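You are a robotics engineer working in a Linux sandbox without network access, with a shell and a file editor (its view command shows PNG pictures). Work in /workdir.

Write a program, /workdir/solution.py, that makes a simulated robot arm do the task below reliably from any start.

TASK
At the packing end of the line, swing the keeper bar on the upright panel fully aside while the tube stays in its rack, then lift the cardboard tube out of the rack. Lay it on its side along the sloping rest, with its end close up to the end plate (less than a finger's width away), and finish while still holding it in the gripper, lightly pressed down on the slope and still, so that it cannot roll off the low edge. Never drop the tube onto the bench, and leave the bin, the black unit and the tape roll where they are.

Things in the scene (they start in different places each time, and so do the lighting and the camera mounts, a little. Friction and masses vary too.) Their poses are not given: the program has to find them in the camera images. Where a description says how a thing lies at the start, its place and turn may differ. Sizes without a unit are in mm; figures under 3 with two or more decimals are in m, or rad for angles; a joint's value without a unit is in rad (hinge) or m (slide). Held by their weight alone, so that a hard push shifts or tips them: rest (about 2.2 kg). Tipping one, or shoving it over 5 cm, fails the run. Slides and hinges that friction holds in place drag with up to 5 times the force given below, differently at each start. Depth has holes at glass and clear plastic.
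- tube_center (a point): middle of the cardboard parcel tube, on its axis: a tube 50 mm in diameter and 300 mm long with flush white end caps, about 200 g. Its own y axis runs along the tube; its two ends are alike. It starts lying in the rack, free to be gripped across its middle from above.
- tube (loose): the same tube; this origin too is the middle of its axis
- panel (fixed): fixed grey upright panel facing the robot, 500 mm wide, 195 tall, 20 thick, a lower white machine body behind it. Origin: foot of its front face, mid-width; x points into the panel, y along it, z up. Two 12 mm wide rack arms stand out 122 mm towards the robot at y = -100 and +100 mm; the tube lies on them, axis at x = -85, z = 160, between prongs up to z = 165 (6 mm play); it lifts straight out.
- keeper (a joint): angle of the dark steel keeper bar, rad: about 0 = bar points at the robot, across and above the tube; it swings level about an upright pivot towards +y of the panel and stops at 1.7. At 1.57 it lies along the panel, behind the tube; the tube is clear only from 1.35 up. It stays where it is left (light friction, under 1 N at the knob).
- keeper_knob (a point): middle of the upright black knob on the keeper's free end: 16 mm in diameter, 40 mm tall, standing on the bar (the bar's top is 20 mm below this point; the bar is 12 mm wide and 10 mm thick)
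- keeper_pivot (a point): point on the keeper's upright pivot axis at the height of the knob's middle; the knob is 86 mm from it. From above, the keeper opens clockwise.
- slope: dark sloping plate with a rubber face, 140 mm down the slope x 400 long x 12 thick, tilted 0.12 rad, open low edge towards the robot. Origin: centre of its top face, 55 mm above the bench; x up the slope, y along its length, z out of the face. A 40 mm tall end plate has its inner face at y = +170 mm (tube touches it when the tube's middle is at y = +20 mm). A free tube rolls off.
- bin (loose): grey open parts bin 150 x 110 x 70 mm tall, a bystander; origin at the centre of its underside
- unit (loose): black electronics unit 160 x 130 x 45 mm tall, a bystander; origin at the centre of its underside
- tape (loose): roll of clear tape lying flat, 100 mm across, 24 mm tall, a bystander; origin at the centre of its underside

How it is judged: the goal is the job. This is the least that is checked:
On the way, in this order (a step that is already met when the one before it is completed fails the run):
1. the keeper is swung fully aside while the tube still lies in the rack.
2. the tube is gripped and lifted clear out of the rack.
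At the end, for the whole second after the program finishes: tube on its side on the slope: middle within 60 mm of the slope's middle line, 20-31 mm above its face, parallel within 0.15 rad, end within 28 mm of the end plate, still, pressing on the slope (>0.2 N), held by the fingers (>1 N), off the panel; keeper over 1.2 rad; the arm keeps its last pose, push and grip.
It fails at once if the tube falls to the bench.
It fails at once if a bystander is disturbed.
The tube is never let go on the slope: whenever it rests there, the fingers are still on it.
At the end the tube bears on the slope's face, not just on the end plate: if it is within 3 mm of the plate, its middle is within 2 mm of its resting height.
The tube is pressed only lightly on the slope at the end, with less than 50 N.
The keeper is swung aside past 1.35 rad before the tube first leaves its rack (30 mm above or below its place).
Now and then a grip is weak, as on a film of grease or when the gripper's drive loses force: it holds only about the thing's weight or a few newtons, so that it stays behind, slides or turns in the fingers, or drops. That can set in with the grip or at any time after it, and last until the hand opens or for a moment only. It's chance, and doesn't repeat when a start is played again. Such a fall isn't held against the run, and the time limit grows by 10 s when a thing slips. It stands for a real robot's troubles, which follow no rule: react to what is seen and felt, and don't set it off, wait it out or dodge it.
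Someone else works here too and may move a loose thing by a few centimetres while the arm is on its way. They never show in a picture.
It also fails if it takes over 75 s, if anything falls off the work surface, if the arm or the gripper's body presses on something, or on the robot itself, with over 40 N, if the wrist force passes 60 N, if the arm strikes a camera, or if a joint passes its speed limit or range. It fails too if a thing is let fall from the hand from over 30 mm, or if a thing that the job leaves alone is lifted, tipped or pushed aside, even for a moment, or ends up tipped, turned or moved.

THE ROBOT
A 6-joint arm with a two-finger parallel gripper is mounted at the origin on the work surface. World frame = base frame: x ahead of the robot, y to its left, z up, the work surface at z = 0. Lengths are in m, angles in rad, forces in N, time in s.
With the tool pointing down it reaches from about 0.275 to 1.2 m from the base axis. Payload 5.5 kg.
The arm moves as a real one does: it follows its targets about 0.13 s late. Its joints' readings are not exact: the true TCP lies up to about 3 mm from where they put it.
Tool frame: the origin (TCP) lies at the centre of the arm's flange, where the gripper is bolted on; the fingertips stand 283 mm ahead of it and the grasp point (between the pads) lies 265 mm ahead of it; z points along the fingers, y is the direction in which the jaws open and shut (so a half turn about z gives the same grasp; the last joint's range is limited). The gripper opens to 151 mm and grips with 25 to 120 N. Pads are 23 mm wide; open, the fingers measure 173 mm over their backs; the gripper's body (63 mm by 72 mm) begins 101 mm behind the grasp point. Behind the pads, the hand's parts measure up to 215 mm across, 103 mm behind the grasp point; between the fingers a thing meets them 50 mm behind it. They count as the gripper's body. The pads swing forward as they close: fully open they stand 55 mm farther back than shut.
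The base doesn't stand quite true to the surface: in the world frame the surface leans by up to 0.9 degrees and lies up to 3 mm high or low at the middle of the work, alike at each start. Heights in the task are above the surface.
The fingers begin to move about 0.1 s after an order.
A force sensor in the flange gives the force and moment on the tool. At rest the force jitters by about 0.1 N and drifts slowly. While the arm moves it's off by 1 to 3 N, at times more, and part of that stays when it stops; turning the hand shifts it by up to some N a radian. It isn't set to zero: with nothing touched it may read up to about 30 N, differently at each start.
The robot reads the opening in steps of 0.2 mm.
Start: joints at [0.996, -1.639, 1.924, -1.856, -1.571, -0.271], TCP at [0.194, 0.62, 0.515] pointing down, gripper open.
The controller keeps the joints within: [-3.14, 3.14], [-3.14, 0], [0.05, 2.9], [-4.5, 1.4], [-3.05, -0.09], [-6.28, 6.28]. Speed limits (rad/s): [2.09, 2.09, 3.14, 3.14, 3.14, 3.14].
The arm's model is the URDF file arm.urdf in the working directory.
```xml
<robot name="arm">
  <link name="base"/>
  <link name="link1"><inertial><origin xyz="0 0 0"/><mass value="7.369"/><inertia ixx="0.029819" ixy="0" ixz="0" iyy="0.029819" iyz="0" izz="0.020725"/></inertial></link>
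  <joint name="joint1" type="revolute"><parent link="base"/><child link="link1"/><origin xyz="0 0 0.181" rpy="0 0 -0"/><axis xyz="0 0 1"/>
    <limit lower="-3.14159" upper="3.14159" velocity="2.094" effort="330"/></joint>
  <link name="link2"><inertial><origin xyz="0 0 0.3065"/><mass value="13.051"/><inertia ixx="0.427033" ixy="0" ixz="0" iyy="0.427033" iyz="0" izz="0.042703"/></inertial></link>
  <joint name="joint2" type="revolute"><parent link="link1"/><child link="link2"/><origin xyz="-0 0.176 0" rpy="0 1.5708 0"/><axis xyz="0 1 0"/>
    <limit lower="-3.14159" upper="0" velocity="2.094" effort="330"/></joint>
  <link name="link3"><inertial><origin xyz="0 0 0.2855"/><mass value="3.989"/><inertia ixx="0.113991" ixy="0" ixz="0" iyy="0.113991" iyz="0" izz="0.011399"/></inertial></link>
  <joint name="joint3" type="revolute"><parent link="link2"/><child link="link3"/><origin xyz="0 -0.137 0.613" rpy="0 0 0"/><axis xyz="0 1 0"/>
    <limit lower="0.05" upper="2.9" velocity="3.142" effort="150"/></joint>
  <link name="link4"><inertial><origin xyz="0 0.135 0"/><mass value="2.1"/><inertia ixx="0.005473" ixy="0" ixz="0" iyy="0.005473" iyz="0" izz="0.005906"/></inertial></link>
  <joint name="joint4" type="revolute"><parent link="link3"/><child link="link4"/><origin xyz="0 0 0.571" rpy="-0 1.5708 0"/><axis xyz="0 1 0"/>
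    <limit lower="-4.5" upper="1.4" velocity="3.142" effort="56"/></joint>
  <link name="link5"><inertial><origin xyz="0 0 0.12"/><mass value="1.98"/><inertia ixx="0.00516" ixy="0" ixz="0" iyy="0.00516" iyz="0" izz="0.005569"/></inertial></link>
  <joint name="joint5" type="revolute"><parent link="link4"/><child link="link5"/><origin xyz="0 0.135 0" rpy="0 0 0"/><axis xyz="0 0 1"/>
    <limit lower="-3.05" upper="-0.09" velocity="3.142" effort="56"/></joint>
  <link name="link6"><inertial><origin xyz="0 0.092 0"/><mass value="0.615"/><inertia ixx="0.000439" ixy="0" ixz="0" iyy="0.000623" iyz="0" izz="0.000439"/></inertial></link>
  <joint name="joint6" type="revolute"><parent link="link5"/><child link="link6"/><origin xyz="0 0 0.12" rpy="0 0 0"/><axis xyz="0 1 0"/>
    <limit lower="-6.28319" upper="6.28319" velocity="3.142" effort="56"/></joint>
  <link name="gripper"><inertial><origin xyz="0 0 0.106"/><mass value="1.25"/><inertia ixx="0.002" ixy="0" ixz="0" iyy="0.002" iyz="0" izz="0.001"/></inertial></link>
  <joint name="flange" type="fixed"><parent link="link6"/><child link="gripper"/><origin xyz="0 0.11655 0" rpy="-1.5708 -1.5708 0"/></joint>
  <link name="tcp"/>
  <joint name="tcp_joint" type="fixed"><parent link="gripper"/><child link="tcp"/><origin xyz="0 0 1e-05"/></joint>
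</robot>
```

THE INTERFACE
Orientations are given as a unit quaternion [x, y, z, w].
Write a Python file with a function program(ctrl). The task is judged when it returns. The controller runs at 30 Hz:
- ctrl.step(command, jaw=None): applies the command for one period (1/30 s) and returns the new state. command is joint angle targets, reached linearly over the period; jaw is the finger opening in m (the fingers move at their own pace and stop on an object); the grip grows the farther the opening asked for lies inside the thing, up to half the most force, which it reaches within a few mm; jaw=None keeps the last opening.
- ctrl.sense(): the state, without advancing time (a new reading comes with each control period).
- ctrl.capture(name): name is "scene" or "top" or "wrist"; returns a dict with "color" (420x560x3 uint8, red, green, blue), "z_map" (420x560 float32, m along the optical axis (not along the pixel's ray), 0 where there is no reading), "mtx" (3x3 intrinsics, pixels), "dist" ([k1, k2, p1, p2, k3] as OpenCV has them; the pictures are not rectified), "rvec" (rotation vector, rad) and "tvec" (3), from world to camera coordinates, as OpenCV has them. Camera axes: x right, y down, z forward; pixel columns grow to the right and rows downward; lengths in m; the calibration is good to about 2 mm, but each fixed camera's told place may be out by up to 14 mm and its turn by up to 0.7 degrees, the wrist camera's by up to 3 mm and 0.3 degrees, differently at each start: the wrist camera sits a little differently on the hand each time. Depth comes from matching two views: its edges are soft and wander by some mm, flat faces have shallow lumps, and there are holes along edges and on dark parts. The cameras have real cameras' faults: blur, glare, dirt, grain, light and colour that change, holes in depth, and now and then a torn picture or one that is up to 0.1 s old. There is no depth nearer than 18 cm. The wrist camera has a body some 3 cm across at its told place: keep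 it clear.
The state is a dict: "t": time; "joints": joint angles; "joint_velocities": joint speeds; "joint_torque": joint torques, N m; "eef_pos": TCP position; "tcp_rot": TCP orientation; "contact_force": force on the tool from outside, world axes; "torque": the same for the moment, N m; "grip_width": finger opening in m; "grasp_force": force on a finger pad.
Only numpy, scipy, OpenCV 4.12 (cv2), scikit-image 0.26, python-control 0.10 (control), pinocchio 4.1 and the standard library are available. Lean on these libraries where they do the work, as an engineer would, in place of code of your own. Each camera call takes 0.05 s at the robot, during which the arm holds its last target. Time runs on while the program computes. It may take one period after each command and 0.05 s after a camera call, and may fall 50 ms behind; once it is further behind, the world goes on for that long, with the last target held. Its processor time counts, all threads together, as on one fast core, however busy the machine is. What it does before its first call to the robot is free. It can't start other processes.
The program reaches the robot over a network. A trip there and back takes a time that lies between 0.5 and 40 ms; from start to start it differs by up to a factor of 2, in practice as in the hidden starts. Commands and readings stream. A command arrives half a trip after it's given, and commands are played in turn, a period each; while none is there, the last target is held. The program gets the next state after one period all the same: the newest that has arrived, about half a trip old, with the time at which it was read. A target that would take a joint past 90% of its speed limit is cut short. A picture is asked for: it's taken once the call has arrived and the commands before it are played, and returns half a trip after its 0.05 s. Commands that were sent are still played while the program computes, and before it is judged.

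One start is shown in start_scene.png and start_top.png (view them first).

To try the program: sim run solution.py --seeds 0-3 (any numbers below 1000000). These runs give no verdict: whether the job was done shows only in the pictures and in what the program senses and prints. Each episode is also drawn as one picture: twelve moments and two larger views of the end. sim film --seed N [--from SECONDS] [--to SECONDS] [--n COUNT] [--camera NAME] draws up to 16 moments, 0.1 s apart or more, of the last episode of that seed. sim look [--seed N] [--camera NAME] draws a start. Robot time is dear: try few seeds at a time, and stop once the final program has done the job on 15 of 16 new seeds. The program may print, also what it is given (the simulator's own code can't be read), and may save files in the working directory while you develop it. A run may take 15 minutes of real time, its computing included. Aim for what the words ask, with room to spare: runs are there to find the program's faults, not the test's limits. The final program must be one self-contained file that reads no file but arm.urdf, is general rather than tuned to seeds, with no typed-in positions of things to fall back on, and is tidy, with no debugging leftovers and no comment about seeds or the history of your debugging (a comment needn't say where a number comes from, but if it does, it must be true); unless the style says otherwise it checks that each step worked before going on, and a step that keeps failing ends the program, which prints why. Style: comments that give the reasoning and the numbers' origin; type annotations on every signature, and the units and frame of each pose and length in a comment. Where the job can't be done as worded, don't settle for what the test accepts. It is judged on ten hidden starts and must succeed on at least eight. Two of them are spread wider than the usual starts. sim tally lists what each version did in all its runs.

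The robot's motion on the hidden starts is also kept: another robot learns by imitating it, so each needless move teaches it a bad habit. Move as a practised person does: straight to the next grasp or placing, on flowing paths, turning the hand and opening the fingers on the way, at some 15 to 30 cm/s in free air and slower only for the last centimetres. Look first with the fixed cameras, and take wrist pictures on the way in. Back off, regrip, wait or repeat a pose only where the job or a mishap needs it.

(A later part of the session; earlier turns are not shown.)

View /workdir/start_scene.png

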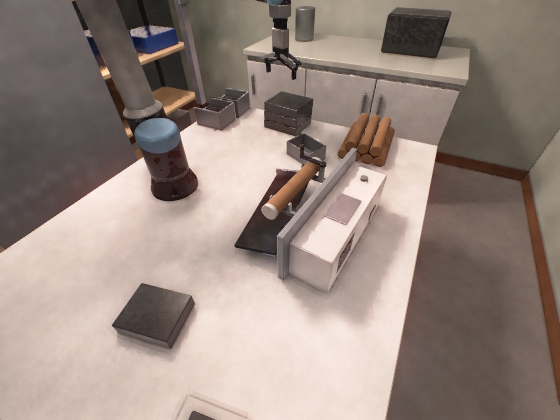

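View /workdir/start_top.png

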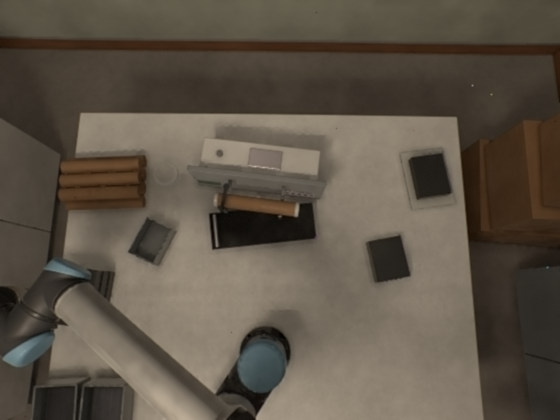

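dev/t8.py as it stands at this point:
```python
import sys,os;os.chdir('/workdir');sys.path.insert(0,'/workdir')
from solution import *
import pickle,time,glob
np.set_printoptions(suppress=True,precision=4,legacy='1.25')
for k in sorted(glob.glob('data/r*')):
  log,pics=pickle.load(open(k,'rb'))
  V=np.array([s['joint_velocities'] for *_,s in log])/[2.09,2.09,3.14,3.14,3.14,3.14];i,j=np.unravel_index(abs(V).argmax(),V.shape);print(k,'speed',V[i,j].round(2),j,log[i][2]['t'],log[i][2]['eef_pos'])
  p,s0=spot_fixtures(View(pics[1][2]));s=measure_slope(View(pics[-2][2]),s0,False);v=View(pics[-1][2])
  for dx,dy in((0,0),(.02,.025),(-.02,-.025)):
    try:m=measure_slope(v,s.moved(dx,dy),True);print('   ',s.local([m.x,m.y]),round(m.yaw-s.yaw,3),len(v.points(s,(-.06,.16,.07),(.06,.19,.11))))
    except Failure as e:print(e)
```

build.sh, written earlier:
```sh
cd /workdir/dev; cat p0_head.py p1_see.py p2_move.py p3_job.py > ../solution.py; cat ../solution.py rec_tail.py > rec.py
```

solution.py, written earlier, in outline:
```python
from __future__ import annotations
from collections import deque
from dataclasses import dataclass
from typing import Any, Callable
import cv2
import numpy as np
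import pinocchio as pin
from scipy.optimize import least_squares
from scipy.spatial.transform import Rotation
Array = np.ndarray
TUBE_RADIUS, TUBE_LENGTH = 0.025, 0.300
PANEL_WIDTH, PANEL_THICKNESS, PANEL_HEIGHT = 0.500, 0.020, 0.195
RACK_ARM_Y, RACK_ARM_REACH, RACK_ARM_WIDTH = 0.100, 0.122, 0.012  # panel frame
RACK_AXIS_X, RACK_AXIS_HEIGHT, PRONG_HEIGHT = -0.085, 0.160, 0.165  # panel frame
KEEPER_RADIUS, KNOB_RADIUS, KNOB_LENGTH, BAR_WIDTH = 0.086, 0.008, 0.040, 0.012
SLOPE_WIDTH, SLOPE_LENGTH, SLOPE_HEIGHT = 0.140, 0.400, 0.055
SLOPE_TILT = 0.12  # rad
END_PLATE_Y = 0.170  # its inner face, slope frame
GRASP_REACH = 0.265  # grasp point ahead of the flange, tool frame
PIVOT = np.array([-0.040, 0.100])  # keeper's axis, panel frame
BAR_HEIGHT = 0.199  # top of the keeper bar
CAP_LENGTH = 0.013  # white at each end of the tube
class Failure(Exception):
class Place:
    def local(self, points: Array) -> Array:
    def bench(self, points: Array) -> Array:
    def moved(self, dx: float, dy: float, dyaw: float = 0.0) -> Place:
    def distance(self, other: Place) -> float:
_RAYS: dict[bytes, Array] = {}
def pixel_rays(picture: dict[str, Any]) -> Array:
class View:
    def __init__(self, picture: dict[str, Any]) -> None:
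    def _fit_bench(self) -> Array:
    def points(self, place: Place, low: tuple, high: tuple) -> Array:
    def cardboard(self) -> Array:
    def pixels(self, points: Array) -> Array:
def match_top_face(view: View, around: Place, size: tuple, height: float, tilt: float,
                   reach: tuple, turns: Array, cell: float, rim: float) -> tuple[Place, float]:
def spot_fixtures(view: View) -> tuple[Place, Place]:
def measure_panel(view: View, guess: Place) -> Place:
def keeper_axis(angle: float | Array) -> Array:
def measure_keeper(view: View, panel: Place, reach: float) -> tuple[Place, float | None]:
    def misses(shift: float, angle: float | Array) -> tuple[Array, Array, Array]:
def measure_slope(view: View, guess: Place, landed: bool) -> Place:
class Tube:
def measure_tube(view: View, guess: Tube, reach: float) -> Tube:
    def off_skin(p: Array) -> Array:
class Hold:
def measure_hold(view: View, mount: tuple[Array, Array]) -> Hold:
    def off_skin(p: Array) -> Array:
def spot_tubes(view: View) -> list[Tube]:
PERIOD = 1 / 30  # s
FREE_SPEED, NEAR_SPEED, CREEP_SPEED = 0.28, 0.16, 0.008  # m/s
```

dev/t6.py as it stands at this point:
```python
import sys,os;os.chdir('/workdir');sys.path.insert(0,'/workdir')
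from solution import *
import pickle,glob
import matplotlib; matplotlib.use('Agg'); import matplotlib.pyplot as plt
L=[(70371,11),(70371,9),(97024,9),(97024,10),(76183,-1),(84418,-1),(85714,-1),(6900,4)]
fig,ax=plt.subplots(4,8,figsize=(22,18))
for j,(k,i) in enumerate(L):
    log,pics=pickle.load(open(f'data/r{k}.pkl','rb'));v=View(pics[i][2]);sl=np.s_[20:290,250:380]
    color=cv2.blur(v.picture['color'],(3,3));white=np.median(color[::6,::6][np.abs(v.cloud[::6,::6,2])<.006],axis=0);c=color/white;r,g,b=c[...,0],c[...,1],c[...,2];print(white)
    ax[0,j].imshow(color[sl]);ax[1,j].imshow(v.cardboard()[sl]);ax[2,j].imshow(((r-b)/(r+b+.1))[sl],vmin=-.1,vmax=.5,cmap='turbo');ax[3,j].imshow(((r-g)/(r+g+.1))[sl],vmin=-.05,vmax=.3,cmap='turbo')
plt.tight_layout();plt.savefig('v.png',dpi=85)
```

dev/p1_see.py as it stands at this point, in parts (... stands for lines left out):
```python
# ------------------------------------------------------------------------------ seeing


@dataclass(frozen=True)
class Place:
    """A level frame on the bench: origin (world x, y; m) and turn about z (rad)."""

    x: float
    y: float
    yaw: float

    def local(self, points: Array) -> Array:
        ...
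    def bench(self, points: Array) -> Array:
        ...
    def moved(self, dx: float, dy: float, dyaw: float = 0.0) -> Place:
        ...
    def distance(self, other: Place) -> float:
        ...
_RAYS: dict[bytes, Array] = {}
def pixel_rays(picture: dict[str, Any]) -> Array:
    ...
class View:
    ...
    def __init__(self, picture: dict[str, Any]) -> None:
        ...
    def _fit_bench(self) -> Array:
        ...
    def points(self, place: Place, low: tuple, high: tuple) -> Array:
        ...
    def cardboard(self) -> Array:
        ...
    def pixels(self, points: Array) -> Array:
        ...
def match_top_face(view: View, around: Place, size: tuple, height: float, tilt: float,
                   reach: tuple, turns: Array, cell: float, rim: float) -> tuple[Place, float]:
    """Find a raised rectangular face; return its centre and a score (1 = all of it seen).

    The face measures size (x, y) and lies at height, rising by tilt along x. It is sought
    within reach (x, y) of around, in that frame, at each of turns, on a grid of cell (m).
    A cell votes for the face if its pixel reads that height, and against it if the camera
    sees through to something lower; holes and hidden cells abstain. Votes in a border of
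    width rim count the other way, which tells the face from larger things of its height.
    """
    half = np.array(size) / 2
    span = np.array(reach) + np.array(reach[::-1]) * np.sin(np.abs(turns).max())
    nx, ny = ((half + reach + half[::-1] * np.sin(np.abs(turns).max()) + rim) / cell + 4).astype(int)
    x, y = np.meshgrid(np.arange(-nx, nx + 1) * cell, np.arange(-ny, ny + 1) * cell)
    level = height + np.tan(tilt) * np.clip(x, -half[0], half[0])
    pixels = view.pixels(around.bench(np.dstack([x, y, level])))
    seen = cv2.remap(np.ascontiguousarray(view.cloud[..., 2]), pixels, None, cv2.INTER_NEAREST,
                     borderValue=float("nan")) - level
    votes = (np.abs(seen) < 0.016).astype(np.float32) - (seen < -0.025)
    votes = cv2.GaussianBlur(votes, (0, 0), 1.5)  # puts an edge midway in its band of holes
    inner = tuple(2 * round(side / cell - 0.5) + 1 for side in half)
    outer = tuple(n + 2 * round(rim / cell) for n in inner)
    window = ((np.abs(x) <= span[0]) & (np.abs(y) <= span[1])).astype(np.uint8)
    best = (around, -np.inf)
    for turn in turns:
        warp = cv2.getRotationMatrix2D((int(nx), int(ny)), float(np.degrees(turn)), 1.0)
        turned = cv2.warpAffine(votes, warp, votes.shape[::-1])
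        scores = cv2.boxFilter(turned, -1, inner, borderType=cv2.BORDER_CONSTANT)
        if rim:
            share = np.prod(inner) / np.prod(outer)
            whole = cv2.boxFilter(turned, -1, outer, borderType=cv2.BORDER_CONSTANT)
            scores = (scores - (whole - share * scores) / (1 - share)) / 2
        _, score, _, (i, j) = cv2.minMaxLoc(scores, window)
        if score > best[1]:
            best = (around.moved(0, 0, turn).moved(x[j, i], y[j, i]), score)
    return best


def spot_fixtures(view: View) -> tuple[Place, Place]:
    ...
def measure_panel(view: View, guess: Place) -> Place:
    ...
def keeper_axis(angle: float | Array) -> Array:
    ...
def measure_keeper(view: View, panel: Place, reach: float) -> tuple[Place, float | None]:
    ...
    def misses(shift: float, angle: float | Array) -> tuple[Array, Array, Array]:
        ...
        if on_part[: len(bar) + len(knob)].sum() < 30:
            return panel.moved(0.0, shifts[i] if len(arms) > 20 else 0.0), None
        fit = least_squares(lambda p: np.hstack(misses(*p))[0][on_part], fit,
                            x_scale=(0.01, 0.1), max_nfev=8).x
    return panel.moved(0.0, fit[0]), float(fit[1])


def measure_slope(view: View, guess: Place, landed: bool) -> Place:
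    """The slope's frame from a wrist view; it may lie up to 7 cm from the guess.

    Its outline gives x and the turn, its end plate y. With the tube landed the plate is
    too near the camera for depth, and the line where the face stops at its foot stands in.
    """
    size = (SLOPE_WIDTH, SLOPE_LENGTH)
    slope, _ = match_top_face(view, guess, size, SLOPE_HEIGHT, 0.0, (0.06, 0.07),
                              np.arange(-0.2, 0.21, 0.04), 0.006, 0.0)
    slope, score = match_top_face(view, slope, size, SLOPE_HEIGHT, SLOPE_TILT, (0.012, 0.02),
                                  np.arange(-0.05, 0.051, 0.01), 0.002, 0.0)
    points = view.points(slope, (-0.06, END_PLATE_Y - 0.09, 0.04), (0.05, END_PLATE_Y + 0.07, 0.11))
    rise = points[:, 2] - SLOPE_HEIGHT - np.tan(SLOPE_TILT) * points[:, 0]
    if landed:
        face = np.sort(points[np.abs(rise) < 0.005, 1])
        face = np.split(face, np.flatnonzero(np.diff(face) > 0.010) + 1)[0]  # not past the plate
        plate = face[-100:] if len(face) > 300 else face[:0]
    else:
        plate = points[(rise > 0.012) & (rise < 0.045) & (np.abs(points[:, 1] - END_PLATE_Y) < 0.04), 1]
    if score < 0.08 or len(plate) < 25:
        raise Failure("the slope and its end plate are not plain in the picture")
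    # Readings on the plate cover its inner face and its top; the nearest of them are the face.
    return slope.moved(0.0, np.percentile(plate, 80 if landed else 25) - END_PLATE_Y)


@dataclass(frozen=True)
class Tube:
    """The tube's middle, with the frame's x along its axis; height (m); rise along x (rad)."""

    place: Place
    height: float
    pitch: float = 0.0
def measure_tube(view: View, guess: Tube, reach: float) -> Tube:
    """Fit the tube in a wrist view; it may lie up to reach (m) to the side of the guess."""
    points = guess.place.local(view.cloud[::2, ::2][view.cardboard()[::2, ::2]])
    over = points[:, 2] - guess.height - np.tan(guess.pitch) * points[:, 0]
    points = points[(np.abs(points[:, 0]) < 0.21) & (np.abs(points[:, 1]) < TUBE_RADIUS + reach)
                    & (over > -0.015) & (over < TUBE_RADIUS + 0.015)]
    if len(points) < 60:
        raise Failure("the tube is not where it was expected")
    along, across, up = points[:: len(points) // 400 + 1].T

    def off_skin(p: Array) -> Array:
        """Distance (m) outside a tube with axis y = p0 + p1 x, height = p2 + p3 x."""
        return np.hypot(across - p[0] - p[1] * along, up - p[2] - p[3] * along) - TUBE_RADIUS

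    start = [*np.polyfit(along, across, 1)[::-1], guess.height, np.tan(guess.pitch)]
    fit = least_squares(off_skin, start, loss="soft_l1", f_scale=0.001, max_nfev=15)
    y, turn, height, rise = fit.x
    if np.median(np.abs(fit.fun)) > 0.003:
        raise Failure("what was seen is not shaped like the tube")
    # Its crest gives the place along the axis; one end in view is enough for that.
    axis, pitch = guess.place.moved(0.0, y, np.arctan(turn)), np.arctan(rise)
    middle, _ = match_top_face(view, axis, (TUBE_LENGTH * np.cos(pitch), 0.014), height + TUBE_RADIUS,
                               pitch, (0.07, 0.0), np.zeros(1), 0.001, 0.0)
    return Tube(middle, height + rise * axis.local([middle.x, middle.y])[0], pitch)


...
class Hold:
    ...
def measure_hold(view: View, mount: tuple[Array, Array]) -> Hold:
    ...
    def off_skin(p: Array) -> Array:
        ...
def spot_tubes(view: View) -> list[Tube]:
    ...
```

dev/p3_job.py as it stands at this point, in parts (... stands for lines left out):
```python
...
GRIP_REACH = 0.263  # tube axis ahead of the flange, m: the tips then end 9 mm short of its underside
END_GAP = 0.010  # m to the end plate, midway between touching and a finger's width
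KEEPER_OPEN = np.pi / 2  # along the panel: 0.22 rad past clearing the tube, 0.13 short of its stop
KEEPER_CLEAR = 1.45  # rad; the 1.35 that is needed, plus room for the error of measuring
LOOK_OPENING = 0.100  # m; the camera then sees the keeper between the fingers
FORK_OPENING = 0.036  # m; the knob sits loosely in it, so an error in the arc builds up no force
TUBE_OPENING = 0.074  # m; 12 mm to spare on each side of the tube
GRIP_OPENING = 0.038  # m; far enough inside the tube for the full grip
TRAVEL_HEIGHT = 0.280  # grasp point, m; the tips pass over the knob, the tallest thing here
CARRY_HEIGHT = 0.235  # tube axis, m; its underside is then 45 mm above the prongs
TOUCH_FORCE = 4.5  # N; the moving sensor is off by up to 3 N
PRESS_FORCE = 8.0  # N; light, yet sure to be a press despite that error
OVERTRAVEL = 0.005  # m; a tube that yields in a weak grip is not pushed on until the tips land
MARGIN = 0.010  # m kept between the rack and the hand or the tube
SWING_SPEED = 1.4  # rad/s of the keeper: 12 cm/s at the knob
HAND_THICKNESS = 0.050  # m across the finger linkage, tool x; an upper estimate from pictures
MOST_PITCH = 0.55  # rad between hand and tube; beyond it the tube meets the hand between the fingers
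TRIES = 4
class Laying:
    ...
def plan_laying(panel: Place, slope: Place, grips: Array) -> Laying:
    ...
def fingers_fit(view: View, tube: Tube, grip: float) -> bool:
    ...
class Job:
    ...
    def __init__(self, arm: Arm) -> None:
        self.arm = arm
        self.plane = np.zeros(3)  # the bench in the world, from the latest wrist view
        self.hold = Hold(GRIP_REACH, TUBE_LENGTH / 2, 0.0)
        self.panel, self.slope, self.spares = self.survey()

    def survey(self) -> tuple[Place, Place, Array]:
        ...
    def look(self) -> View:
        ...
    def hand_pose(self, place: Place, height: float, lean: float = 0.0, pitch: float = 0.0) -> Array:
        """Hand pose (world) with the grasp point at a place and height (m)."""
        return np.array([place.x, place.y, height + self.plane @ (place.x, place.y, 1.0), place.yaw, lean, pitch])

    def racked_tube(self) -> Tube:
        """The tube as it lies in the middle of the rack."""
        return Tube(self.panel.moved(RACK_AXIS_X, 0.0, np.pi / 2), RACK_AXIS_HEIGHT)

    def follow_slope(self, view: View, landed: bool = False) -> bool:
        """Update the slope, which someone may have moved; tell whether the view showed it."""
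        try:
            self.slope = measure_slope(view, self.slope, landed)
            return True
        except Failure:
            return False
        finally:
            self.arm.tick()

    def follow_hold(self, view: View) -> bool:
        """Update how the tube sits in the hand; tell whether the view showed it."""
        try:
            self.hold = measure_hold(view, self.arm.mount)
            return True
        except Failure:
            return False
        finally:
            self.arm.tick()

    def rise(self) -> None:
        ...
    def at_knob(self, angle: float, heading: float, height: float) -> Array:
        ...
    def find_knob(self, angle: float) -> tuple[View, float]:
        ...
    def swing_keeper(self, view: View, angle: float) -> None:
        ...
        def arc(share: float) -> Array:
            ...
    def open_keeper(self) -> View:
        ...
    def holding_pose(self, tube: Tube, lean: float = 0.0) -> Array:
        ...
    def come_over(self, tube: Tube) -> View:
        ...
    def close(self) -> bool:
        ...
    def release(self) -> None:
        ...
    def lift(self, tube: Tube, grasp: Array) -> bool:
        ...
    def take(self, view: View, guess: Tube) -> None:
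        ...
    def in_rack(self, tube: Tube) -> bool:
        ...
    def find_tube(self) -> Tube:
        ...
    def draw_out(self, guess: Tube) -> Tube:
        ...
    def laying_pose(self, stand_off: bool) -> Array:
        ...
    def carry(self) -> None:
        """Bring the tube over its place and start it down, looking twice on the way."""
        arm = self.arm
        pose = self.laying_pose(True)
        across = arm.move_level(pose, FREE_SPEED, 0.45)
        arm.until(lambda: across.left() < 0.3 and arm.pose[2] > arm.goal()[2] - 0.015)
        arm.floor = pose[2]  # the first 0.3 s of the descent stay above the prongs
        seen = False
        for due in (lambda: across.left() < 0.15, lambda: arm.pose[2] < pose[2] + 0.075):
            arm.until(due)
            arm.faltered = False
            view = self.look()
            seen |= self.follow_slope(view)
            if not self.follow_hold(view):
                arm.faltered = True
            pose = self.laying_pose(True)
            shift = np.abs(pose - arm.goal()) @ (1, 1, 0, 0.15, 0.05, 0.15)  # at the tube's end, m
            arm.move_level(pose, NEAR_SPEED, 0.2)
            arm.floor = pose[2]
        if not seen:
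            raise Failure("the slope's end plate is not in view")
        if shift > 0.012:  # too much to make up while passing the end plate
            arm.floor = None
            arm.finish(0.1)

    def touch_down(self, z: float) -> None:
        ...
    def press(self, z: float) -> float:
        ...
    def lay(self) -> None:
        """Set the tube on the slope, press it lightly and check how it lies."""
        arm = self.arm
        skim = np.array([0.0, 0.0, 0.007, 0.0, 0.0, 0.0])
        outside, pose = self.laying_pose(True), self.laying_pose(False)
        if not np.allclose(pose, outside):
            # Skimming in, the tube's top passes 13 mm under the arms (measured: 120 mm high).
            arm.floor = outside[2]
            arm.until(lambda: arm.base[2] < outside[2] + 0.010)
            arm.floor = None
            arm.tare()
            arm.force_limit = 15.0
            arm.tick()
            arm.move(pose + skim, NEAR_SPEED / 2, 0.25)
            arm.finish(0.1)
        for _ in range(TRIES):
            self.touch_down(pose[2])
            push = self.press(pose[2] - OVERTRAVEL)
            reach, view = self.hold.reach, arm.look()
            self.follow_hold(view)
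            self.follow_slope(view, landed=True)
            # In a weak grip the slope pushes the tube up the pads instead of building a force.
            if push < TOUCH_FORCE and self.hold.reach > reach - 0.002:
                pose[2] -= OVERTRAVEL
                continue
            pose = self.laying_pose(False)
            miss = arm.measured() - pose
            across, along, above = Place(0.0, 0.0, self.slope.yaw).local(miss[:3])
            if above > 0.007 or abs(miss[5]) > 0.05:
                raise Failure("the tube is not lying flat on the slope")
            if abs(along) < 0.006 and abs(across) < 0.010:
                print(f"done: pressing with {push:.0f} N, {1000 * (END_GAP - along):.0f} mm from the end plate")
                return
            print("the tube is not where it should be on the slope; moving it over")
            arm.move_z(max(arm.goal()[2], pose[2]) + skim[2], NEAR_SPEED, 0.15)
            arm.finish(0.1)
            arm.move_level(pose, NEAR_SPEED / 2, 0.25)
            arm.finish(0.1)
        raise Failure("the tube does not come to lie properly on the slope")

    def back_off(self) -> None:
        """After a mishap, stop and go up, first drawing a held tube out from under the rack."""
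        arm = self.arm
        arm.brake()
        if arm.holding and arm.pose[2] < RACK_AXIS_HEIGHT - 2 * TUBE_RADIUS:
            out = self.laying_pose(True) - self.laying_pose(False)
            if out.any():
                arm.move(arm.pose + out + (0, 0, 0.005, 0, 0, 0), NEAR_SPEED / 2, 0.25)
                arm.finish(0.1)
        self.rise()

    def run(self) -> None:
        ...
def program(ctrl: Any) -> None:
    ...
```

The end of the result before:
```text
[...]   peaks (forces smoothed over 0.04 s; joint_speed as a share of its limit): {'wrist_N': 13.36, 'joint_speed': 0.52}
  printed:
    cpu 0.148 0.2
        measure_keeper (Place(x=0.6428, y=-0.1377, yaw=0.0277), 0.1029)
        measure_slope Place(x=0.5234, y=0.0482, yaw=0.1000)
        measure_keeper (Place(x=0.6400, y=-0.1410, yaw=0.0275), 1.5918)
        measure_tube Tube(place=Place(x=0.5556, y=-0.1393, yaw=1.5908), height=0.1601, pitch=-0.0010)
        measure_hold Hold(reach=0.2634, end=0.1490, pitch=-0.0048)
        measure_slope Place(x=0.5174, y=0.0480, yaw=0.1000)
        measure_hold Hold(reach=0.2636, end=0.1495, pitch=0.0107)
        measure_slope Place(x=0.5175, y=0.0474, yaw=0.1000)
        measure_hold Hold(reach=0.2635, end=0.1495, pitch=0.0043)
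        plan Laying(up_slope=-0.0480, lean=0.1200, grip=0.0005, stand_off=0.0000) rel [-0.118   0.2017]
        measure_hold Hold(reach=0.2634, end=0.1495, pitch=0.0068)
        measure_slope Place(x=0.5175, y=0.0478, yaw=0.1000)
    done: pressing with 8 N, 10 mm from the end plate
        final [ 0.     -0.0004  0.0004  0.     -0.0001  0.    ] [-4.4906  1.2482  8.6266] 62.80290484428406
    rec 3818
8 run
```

```bash
cd /workdir/dev; python3 show.py 89894; cat > t9.py <<'E'
import sys,os;os.chdir('/workdir');sys.path.insert(0,'/workdir')
from solution import *
import pickle
import matplotlib; matplotlib.use('Agg'); import matplotlib.pyplot as plt
fig,ax=plt.subplots(1,6,figsize=(22,8));a=iter(ax)
for k,s,I in ((89894,Place(.4857,-.0921,-.115),(3,5,6)),(87086,Place(.5412,-.1447,-.135),(5,6,7))):
  log,pics=pickle.load(open(f'data/r{k}.pkl','rb'))
  for i in I:
    v=View(pics[i][2]);P=v.points(s,(-.13,-.25,-.01),(.15,.25,.11));P=P[np.argsort(P[:,2])];x=next(a)
    x.scatter(P[:,0],P[:,1],c=P[:,2],s=4,cmap='turbo',vmin=0,vmax=.11);x.plot([-.07,.07,.07,-.07,-.07],[-.2,-.2,.2,.2,-.2],'k',lw=.7);x.plot([-.07,.07],[.17,.17],'k',lw=.7);x.set_aspect(1)
plt.tight_layout();plt.savefig('v.png',dpi=90)
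E
python3 t9.py
```

View /workdir/v.png

View /workdir/w.png

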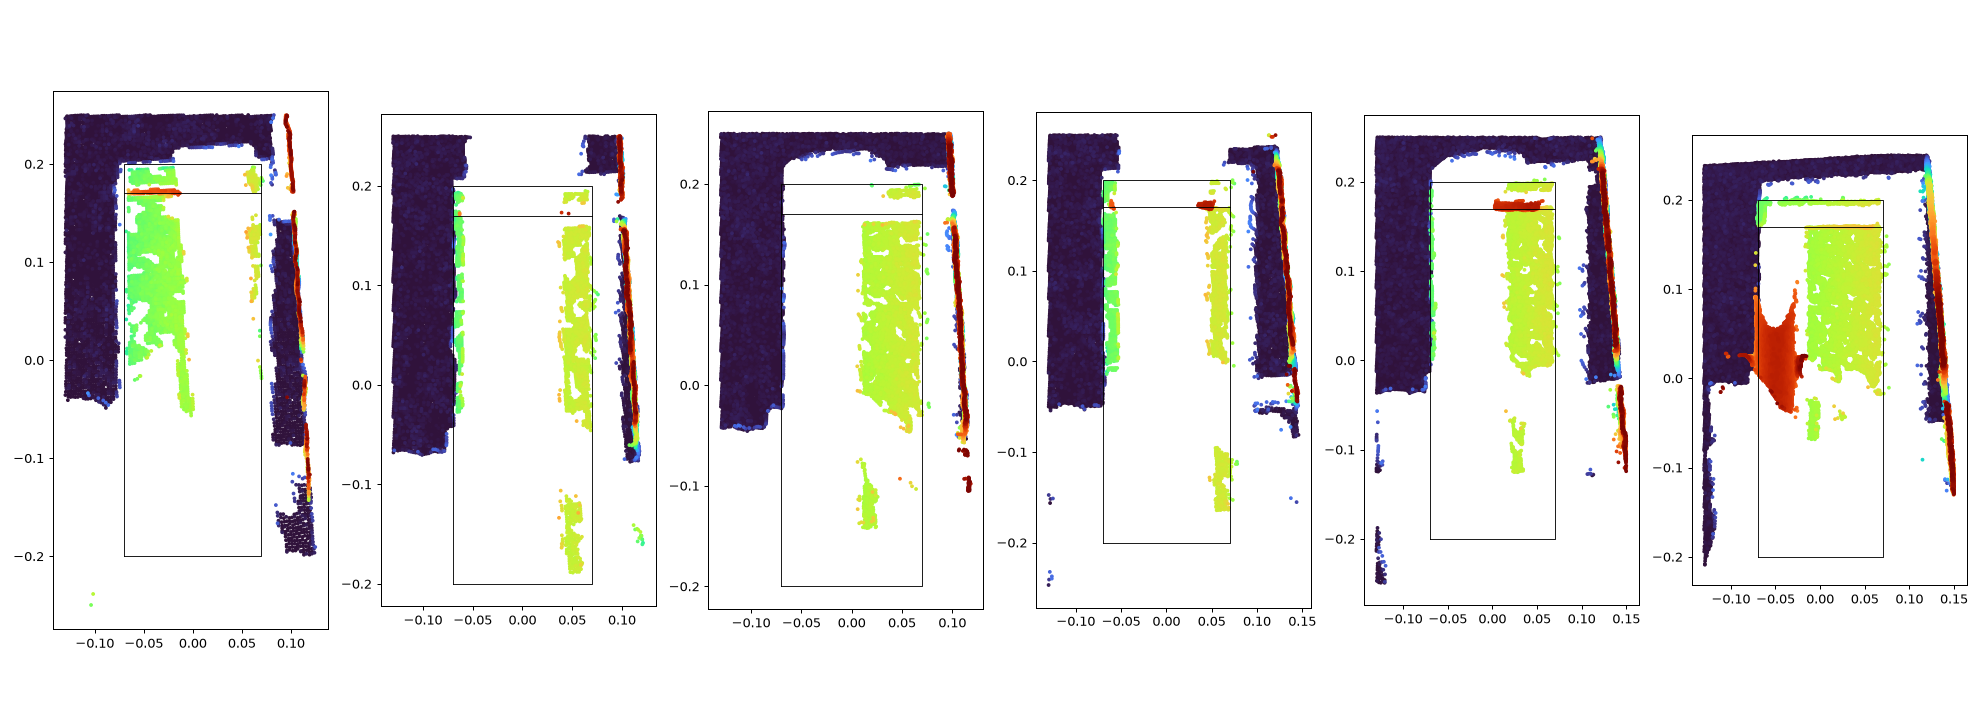

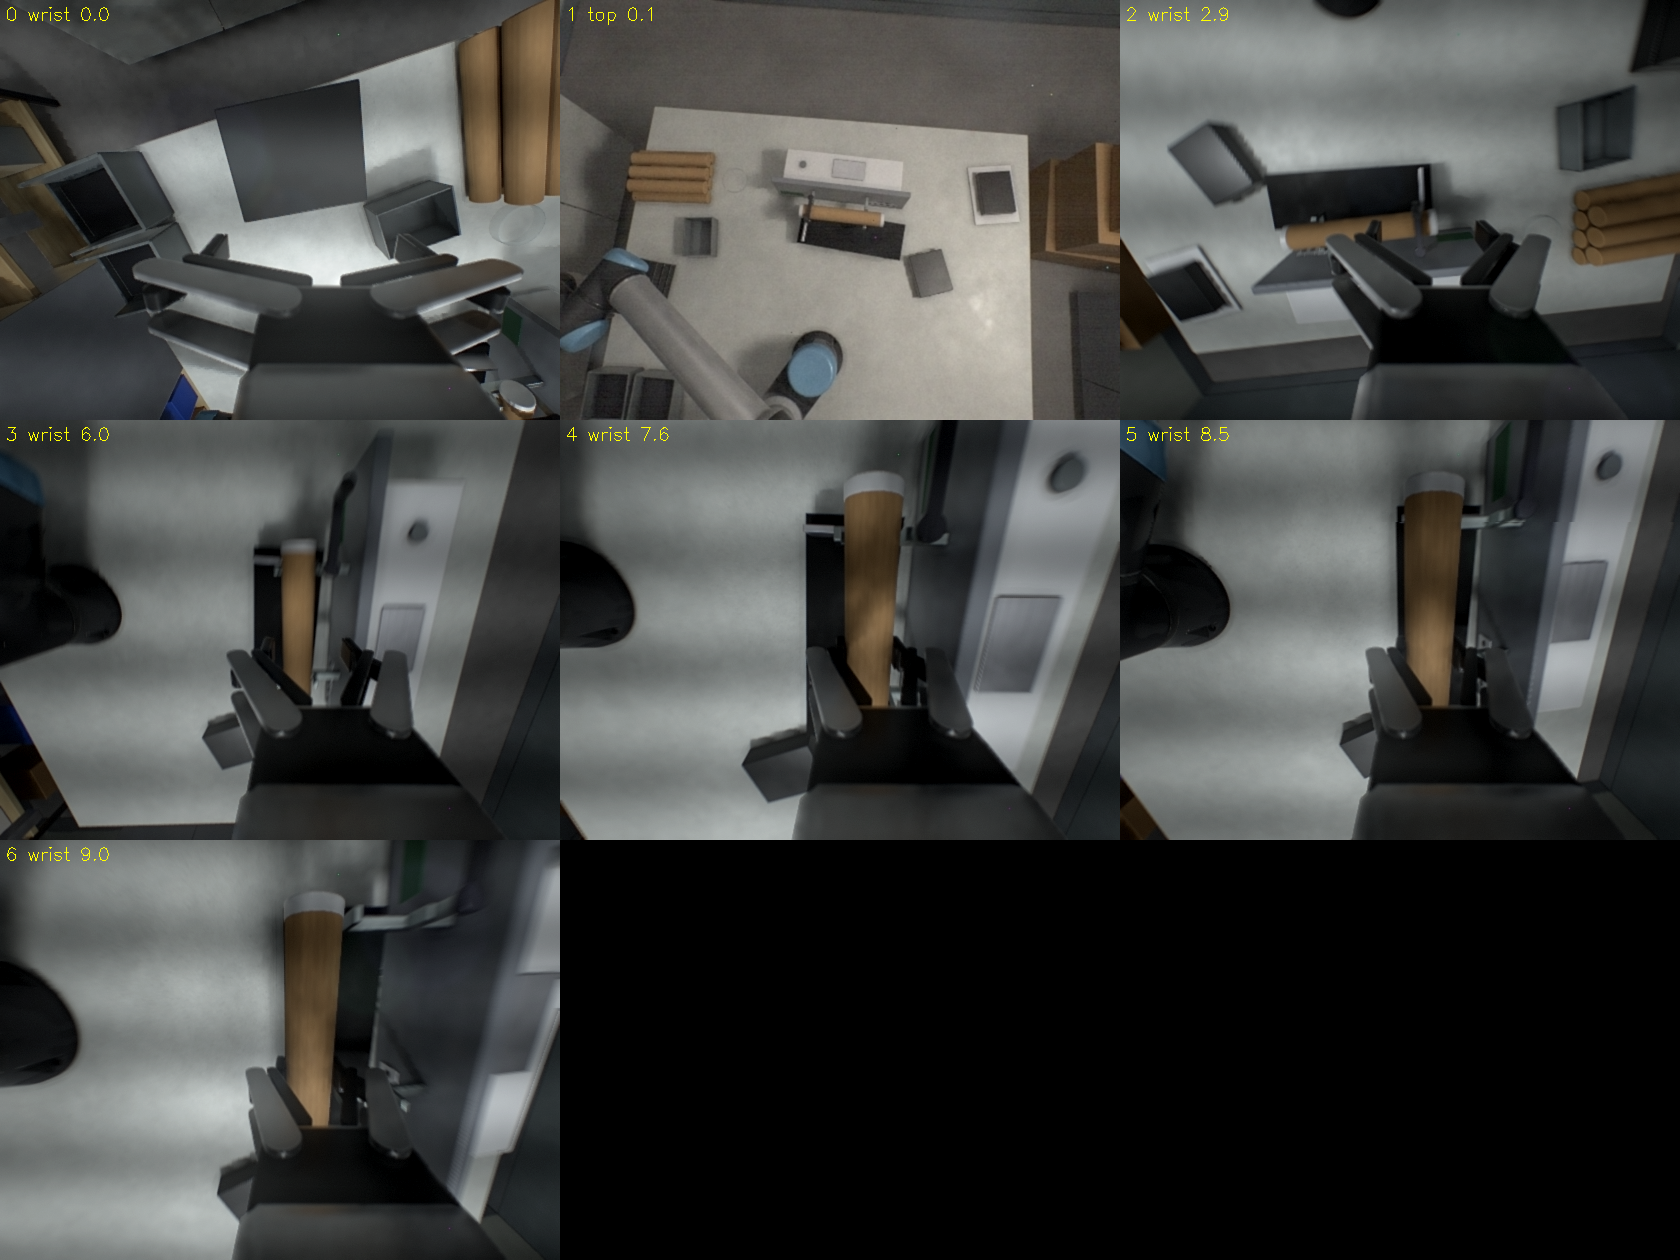

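```bash
cd /workdir/dev; python3 - <<'E'
s=open('p1_see.py').read()
i=s.index('def measure_slope');j=s.index('@dataclass(frozen=True)\nclass Tube')
s=s[:i]+'''def measure_slope(view: View, guess: Place, panel: Place) -> Place:
    """The slope's frame from a wrist view; it may lie up to 7 cm from the guess."""
    size = (SLOPE_WIDTH, SLOPE_LENGTH)
    slope, _ = match_top_face(view, guess, size, SLOPE_HEIGHT, SLOPE_TILT, (0.06, 0.07),
                              np.linspace(-0.2, 0.2, 11), 0.005, panel=panel)
    slope, score = match_top_face(view, slope, size, SLOPE_HEIGHT, SLOPE_TILT, (0.012, 0.02),
                                  np.linspace(-0.04, 0.04, 9), 0.002, panel=panel)
    if score < 0.06:
        raise Failure("too little of the slope is in view")
    # The end plate gives y better than the outline does.
    points = view.points(slope, (-0.058, END_PLATE_Y - 0.07, 0.04), (0.052, END_PLATE_Y + 0.05, 0.11))
    rise = points[:, 2] - SLOPE_HEIGHT - np.tan(SLOPE_TILT) * points[:, 0]
    raised = points[(rise > 0.012) & (rise < 0.045), 1]
    plate = raised[np.abs(raised - np.median(raised)) < 0.007] if raised.size else raised
    if len(plate) >= max(25, 0.6 * len(raised)):
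        # These readings cover its inner face and its top; the nearest quarter are the face.
        return slope.moved(0.0, np.percentile(plate, 25) - END_PLATE_Y)
    # The plate is hidden or too near for depth. It is at least as far as the face runs unbroken.
    face = np.sort(points[(np.abs(rise) < 0.005) & (np.abs(points[:, 0]) < 0.042), 1])
    face = np.split(face, np.flatnonzero(np.diff(face) > 0.008) + 1)[0]
    return slope.moved(0.0, max(face[-20] - END_PLATE_Y, 0.0)) if len(face) > 200 else slope


'''+s[j:]
s=s.replace("turns: Array, cell: float, rim: float) -> tuple[Place, float]:","turns: Array, cell: float, rim: float = 0.0,\n                   panel: Place | None = None) -> tuple[Place, float]:")
s=s.replace('''larger things of its height.
''','''larger things of its height.
    The panel, if given, is ruled out: its upright front passes through every height.
''')
s=s.replace('''    pixels = view.pixels(around.bench(np.dstack([x, y, level])))
''','''    cells = around.bench(np.dstack([x, y, level]))
    pixels = view.pixels(cells)
''')
s=s.replace('''    votes = cv2.GaussianBlur(''','''    if panel is not None:
        inside = panel.local(cells)
        votes[(inside[..., 0] > -0.010) & (np.abs(inside[..., 1]) < PANEL_WIDTH / 2)] = -1.0
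    votes = cv2.GaussianBlur(''')
s=s.replace('''    best = (around, -np.inf)
''','''    doubt = (0.03 * np.hypot(x, y)).astype(np.float32)  # where the picture is silent, keep the guess
    best = (around, -np.inf)
''').replace("cv2.minMaxLoc(scores, window)","cv2.minMaxLoc(scores - doubt - np.float32(0.01 * abs(turn)), window)")
s=s.replace("np.zeros(1), 0.001, 0.0)","np.zeros(1), 0.001)")
open('p1_see.py','w').write(s)
s=open('p3_job.py').read()
s=s.replace("view: View, landed: bool = False) -> bool:","view: View) -> bool:").replace("measure_slope(view, self.slope, landed)","measure_slope(view, self.slope, self.panel)").replace(", landed=True","")
s=s.replace("the slope's end plate is not in view","the slope is not in view")
i=s.index("        if arm.holding and arm.pose[2] <");j=s.index("\n    def run")
s=s[:i]+'''        if arm.holding and self.way_out is not None:
            arm.move(self.way_out, NEAR_SPEED / 2, 0.25)
            arm.finish(0.1)
        self.way_out = None
        self.rise()
        if arm.holding:
            view = self.look()
            self.follow_hold(view)
            self.follow_slope(view)
'''+s[j:]
s=s.replace("            arm.move(pose + skim, NEAR","            self.way_out = outside + skim\n            arm.move(pose + skim, NEAR")
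s=s.replace("        self.panel, self.slope, self.spares =","        self.way_out: Array | None = None  # hand pose (world) to return to from under the rack\n        self.panel, self.slope, self.spares =")
open('p3_job.py','w').write(s)
E
sh build.sh; cat > t8.py <<'E'
import sys,os;os.chdir('/workdir');sys.path.insert(0,'/workdir')
from solution import *
import pickle,time,glob
np.set_printoptions(suppress=True,precision=1,legacy='1.25',linewidth=200)
for k in sorted(glob.glob('data/r*')):
  log,pics=pickle.load(open(k,'rb'))
  p,s=spot_fixtures(View(pics[1][2]));v=View(pics[2][2]);p,_=measure_keeper(v,measure_panel(v,p),.048);print(k);S=[]
  for i in range(2,len(pics)):
    if i==4:continue
    v=View(pics[i][2]);t=time.process_time()
    try:s=measure_slope(v,s,p)
    except Failure as e:print(e);continue
    t=time.process_time()-t;out=[]
    for d in((.02,.025,.05),(-.02,-.025,-.05),(.025,-.02,0),(-.025,.02,0)):
      try:m=measure_slope(v,s.moved(*d),p);out.append(np.r_[s.local([m.x,m.y])*1e3,(m.yaw-s.yaw)*100])
      except Failure as e:out.append('x')
    print('  ',i,np.array([s.x,s.y,s.yaw/10])*1e3,*out,round(t,3))
for k,T,s in((89382,8.9,(.484,.04)),(90253,9.7,(.428,.068)),(89894,3.7,(.466,-.088))):
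  log,_=pickle.load(open(f'data/r{k}.pkl','rb'));st=min((l[2] for l in log),key=lambda s:abs(s['t']-T));g=st['eef_pos']+Rotation.from_quat(st['tcp_rot']).apply([0,0,.265]);print(1e3*g,1e3*np.linalg.norm(g-(*s,.055)))
E
python3 t8.py
```

```text
data/r3818.pkl
   2 [523.2  48.2  10. ] [ 0.3 -0.  -0. ] [ 0.3 -0.  -1. ] [-0. -0.  0.] [-0. -0.  0.] 0.009
   3 [520.1  48.9  10. ] [ 0.3 -0.2 -0. ] [ 0.2 -1.2 -1. ] [0. 0. 0.] [-0. -1.  0.] 0.009
   5 [517.2  48.4  10. ] [ 0.3 -0.4  1. ] [-0.1  0.  -0. ] [0. 0. 0.] [-0. -0.  0.] 0.008
   6 [517.3  47.4  10. ] [ 0.3 -0.3  1. ] [-2.2  0.3 -1. ] [-0.  0.  0.] [-0. -0.  0.] 0.01
   7 [517.2  47.7  10. ] [-1.   0.2 -1. ] [-2.2  0.5 -2. ] [-0. -0.  0.] [-0. -0.  0.] 0.009
data/r66817.pkl
   2 [ 509.6 -116.8   -8. ] [ 0.3 -0.   0. ] [ 0.2 -0.  -0. ] [0. 0. 0.] [0. 0. 0.] 0.01
   3 [ 510.7 -116.    -8. ] [-0.7 -0.   0. ] [ 1.2  0.  -0. ] [1. 0. 0.] [1. 0. 0.] 0.009
   5 [ 509.3 -121.4   -9. ] [1.2 0.3 1. ] [-0.8 -0.3 -1. ] [1. 0. 0.] [1. 0. 0.] 0.009
   6 [ 507.3 -121.4   -9. ] [2.2 0.4 1. ] [2.  0.4 1. ] [1.9 0.4 1. ] [1.9 0.4 1. ] 0.009
   7 [ 510.6 -121.4   -7. ] [0.9 0.3 1. ] [-1.  -0.6 -1. ] [-1.2  0.1 -0. ] [-0.  0.  0.] 0.01
data/r8176.pkl
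   2 [525.1 118.4   0. ] [ 0.3  0.  -0. ] [ 0.2 -0.   0. ] [0. 0. 0.] [0. 0. 0.] 0.016
   3 [523.1 120.8   0. ] [0.2 0.3 1. ] [ 0.1 -0.   0. ] [0. 0. 0.] [-0. -0.  0.] 0.017
   5 [521.1 120.9   0. ] [-1.  -0.4 -1. ] [-0.2 -0.4 -1. ] [0. 0. 0.] [0. 0. 0.] 0.009
   6 [521.1 121.3   0. ] [0.2 0.2 1. ] [-1.8 -0.2 -1. ] [0. 0. 0.] [0. 0. 0.] 0.008
   7 [521.1 121.3   0. ] [0.2 0.  1. ] [-1.7  0.3 -1. ] [0. 0. 0.] [0. 0. 0.] 0.009
data/r83558.pkl
   2 [484.8 -18.3  -4. ] [-0.7  0.1 -1. ] [ 0.3  0.1 -1. ] [ 1. -0.  0.] [ 1. -0.  0.] 0.009
   3 [485.  -16.2  -5. ] [ 1. -0.  0.] [ 0.1  0.  -0. ] [ 0. -0.  0.] [ 0. -0.  0.] 0.009
   5 [483.  -16.5  -5. ] [ 0.4 -0.  -0. ] [ 0.  0. -0.] [ 0. -0.  0.] [ 0. -0.  0.] 0.008
   6 [482.9 -17.8  -5. ] [ 2.6 -0.5  2. ] [ 0.3  0.2 -1. ] [0. 0. 0.] [0. 0. 0.] 0.008
   7 [482.9 -17.7  -5. ] [ 0.9 -0.3  1. ] [ 0.1  0.  -0. ] [0. 0. 0.] [ 0. -0.  0.] 0.012
data/r87086.pkl
   2 [ 537.5 -142.7  -13. ] [-1.8  0.4  1. ] [-1.8  0.  -0. ] [-0.  0.  0.] [0. 0. 0.] 0.009
   3 [ 540.8 -140.4  -13. ] [1.5 0.3 1. ] [-0.7 -0.1 -1. ] [1.  0.1 0. ] [1.  0.1 0. ] 0.008
   5 [ 543.5 -146.   -11. ] [ 0.2 -0.1  1. ] [-1.7  0.4 -1. ] [-0.  0.  0.] [0. 0. 0.] 0.008
   6 [ 541.8 -145.5  -13. ] [ 0.7 -0.3  1. ] [-1.7  0.3 -1. ] [ 0. -0.  0.] [ 0. -0.  0.] 0.009
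   7 [ 541.8 -145.1  -13. ] [ 0.3 -0.2  1. ] [-2.2  0.6 -2. ] [0. 0. 0.] [0. 0. 0.] 0.009
data/r89382.pkl
   2 [485.2  42.2 -10. ] [ 0.3  0.  -0. ] [ 0.2  0.  -0. ] [-0.  0.  0.] [-0.  0.  0.] 0.009
   3 [485.2  42.3 -11. ] [0.3 0.  0. ] [0.2 0.  0. ] [ 0. -0.  0.] [ 1. -0.  0.] 0.009
   5 [483.9  39.3 -11. ] [1.2 0.3 1. ] [1.1 0.3 1. ] [ 1. -0.  0.] [ 1. -0.  0.] 0.008
   6 [492.3  51.7 -11. ] [0.2 0.4 1. ] [ 0.  0. -0.] [-0.  0.  0.] [0. 0. 0.] 0.008
   7 [493.8  52.2  -9. ] [0.9 0.3 1. ] [ 0.8 -0.   0. ] [ 0.8 -0.  -0. ] [ 0.6 -0.  -0. ] 0.01
data/r89894.pkl
   2 [467.9 -87.8 -11. ] [-0.7  0.   0. ] [ 0.2 -0.  -0. ] [-1.  0.  0.] [-1.  0.  0.] 0.009
   3 [486.3 -92.1 -12. ] [-1.  -0.3 -1. ] [-0.2 -0.3 -1. ] [0. 0. 0.] [ 0. -0.  0.] 0.008
   5 [485.4 -99.1 -12. ] [ 0.3 -0.2  1. ] [ 0.  -0.2  1. ] [0. 0. 0.] [ 0. -0.  0.] 0.008
   6 [485.4 -99.1 -12. ] [ 0.3 -1.2  1. ] [-2.4  0.2 -1. ] [0. 0. 0.] [ 0. -0.  0.] 0.008
data/r90253.pkl
   2 [428.4  69.1 -15. ] [0.2 0.1 1. ] [ 0.2  0.  -0. ] [0. 0. 0.] [0. 0. 0.] 0.011
   3 [431.4  68.7 -15. ] [ 0.3 -0.2  1. ] [ 1.2 -1.4  0. ] [0. 0. 0.] [-0. -1.  0.] 0.008
   5 [427.1  67.3 -15. ] [0.3 0.3 1. ] [1.3 0.3 1. ] [1. 0. 0.] [1. 0. 0.] 0.009
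   6 [408.3  56.8 -15. ] [-0.8  0.3  1. ] [0.3 0.3 1. ] [-1.  0.  0.] [-1.  0.  0.] 0.008
   7 [408.   55.8 -15. ] [0.9 0.2 1. ] [0.5 0.2 1. ] [0.7 0.2 1. ] [0.4 0.2 1. ] 0.009
[488.   51.6 203.1] 148.6486264476255
[430.6  78.7 199.4] 144.85348112324237
[481.1  66.5 239.6] 241.24055287172095
```

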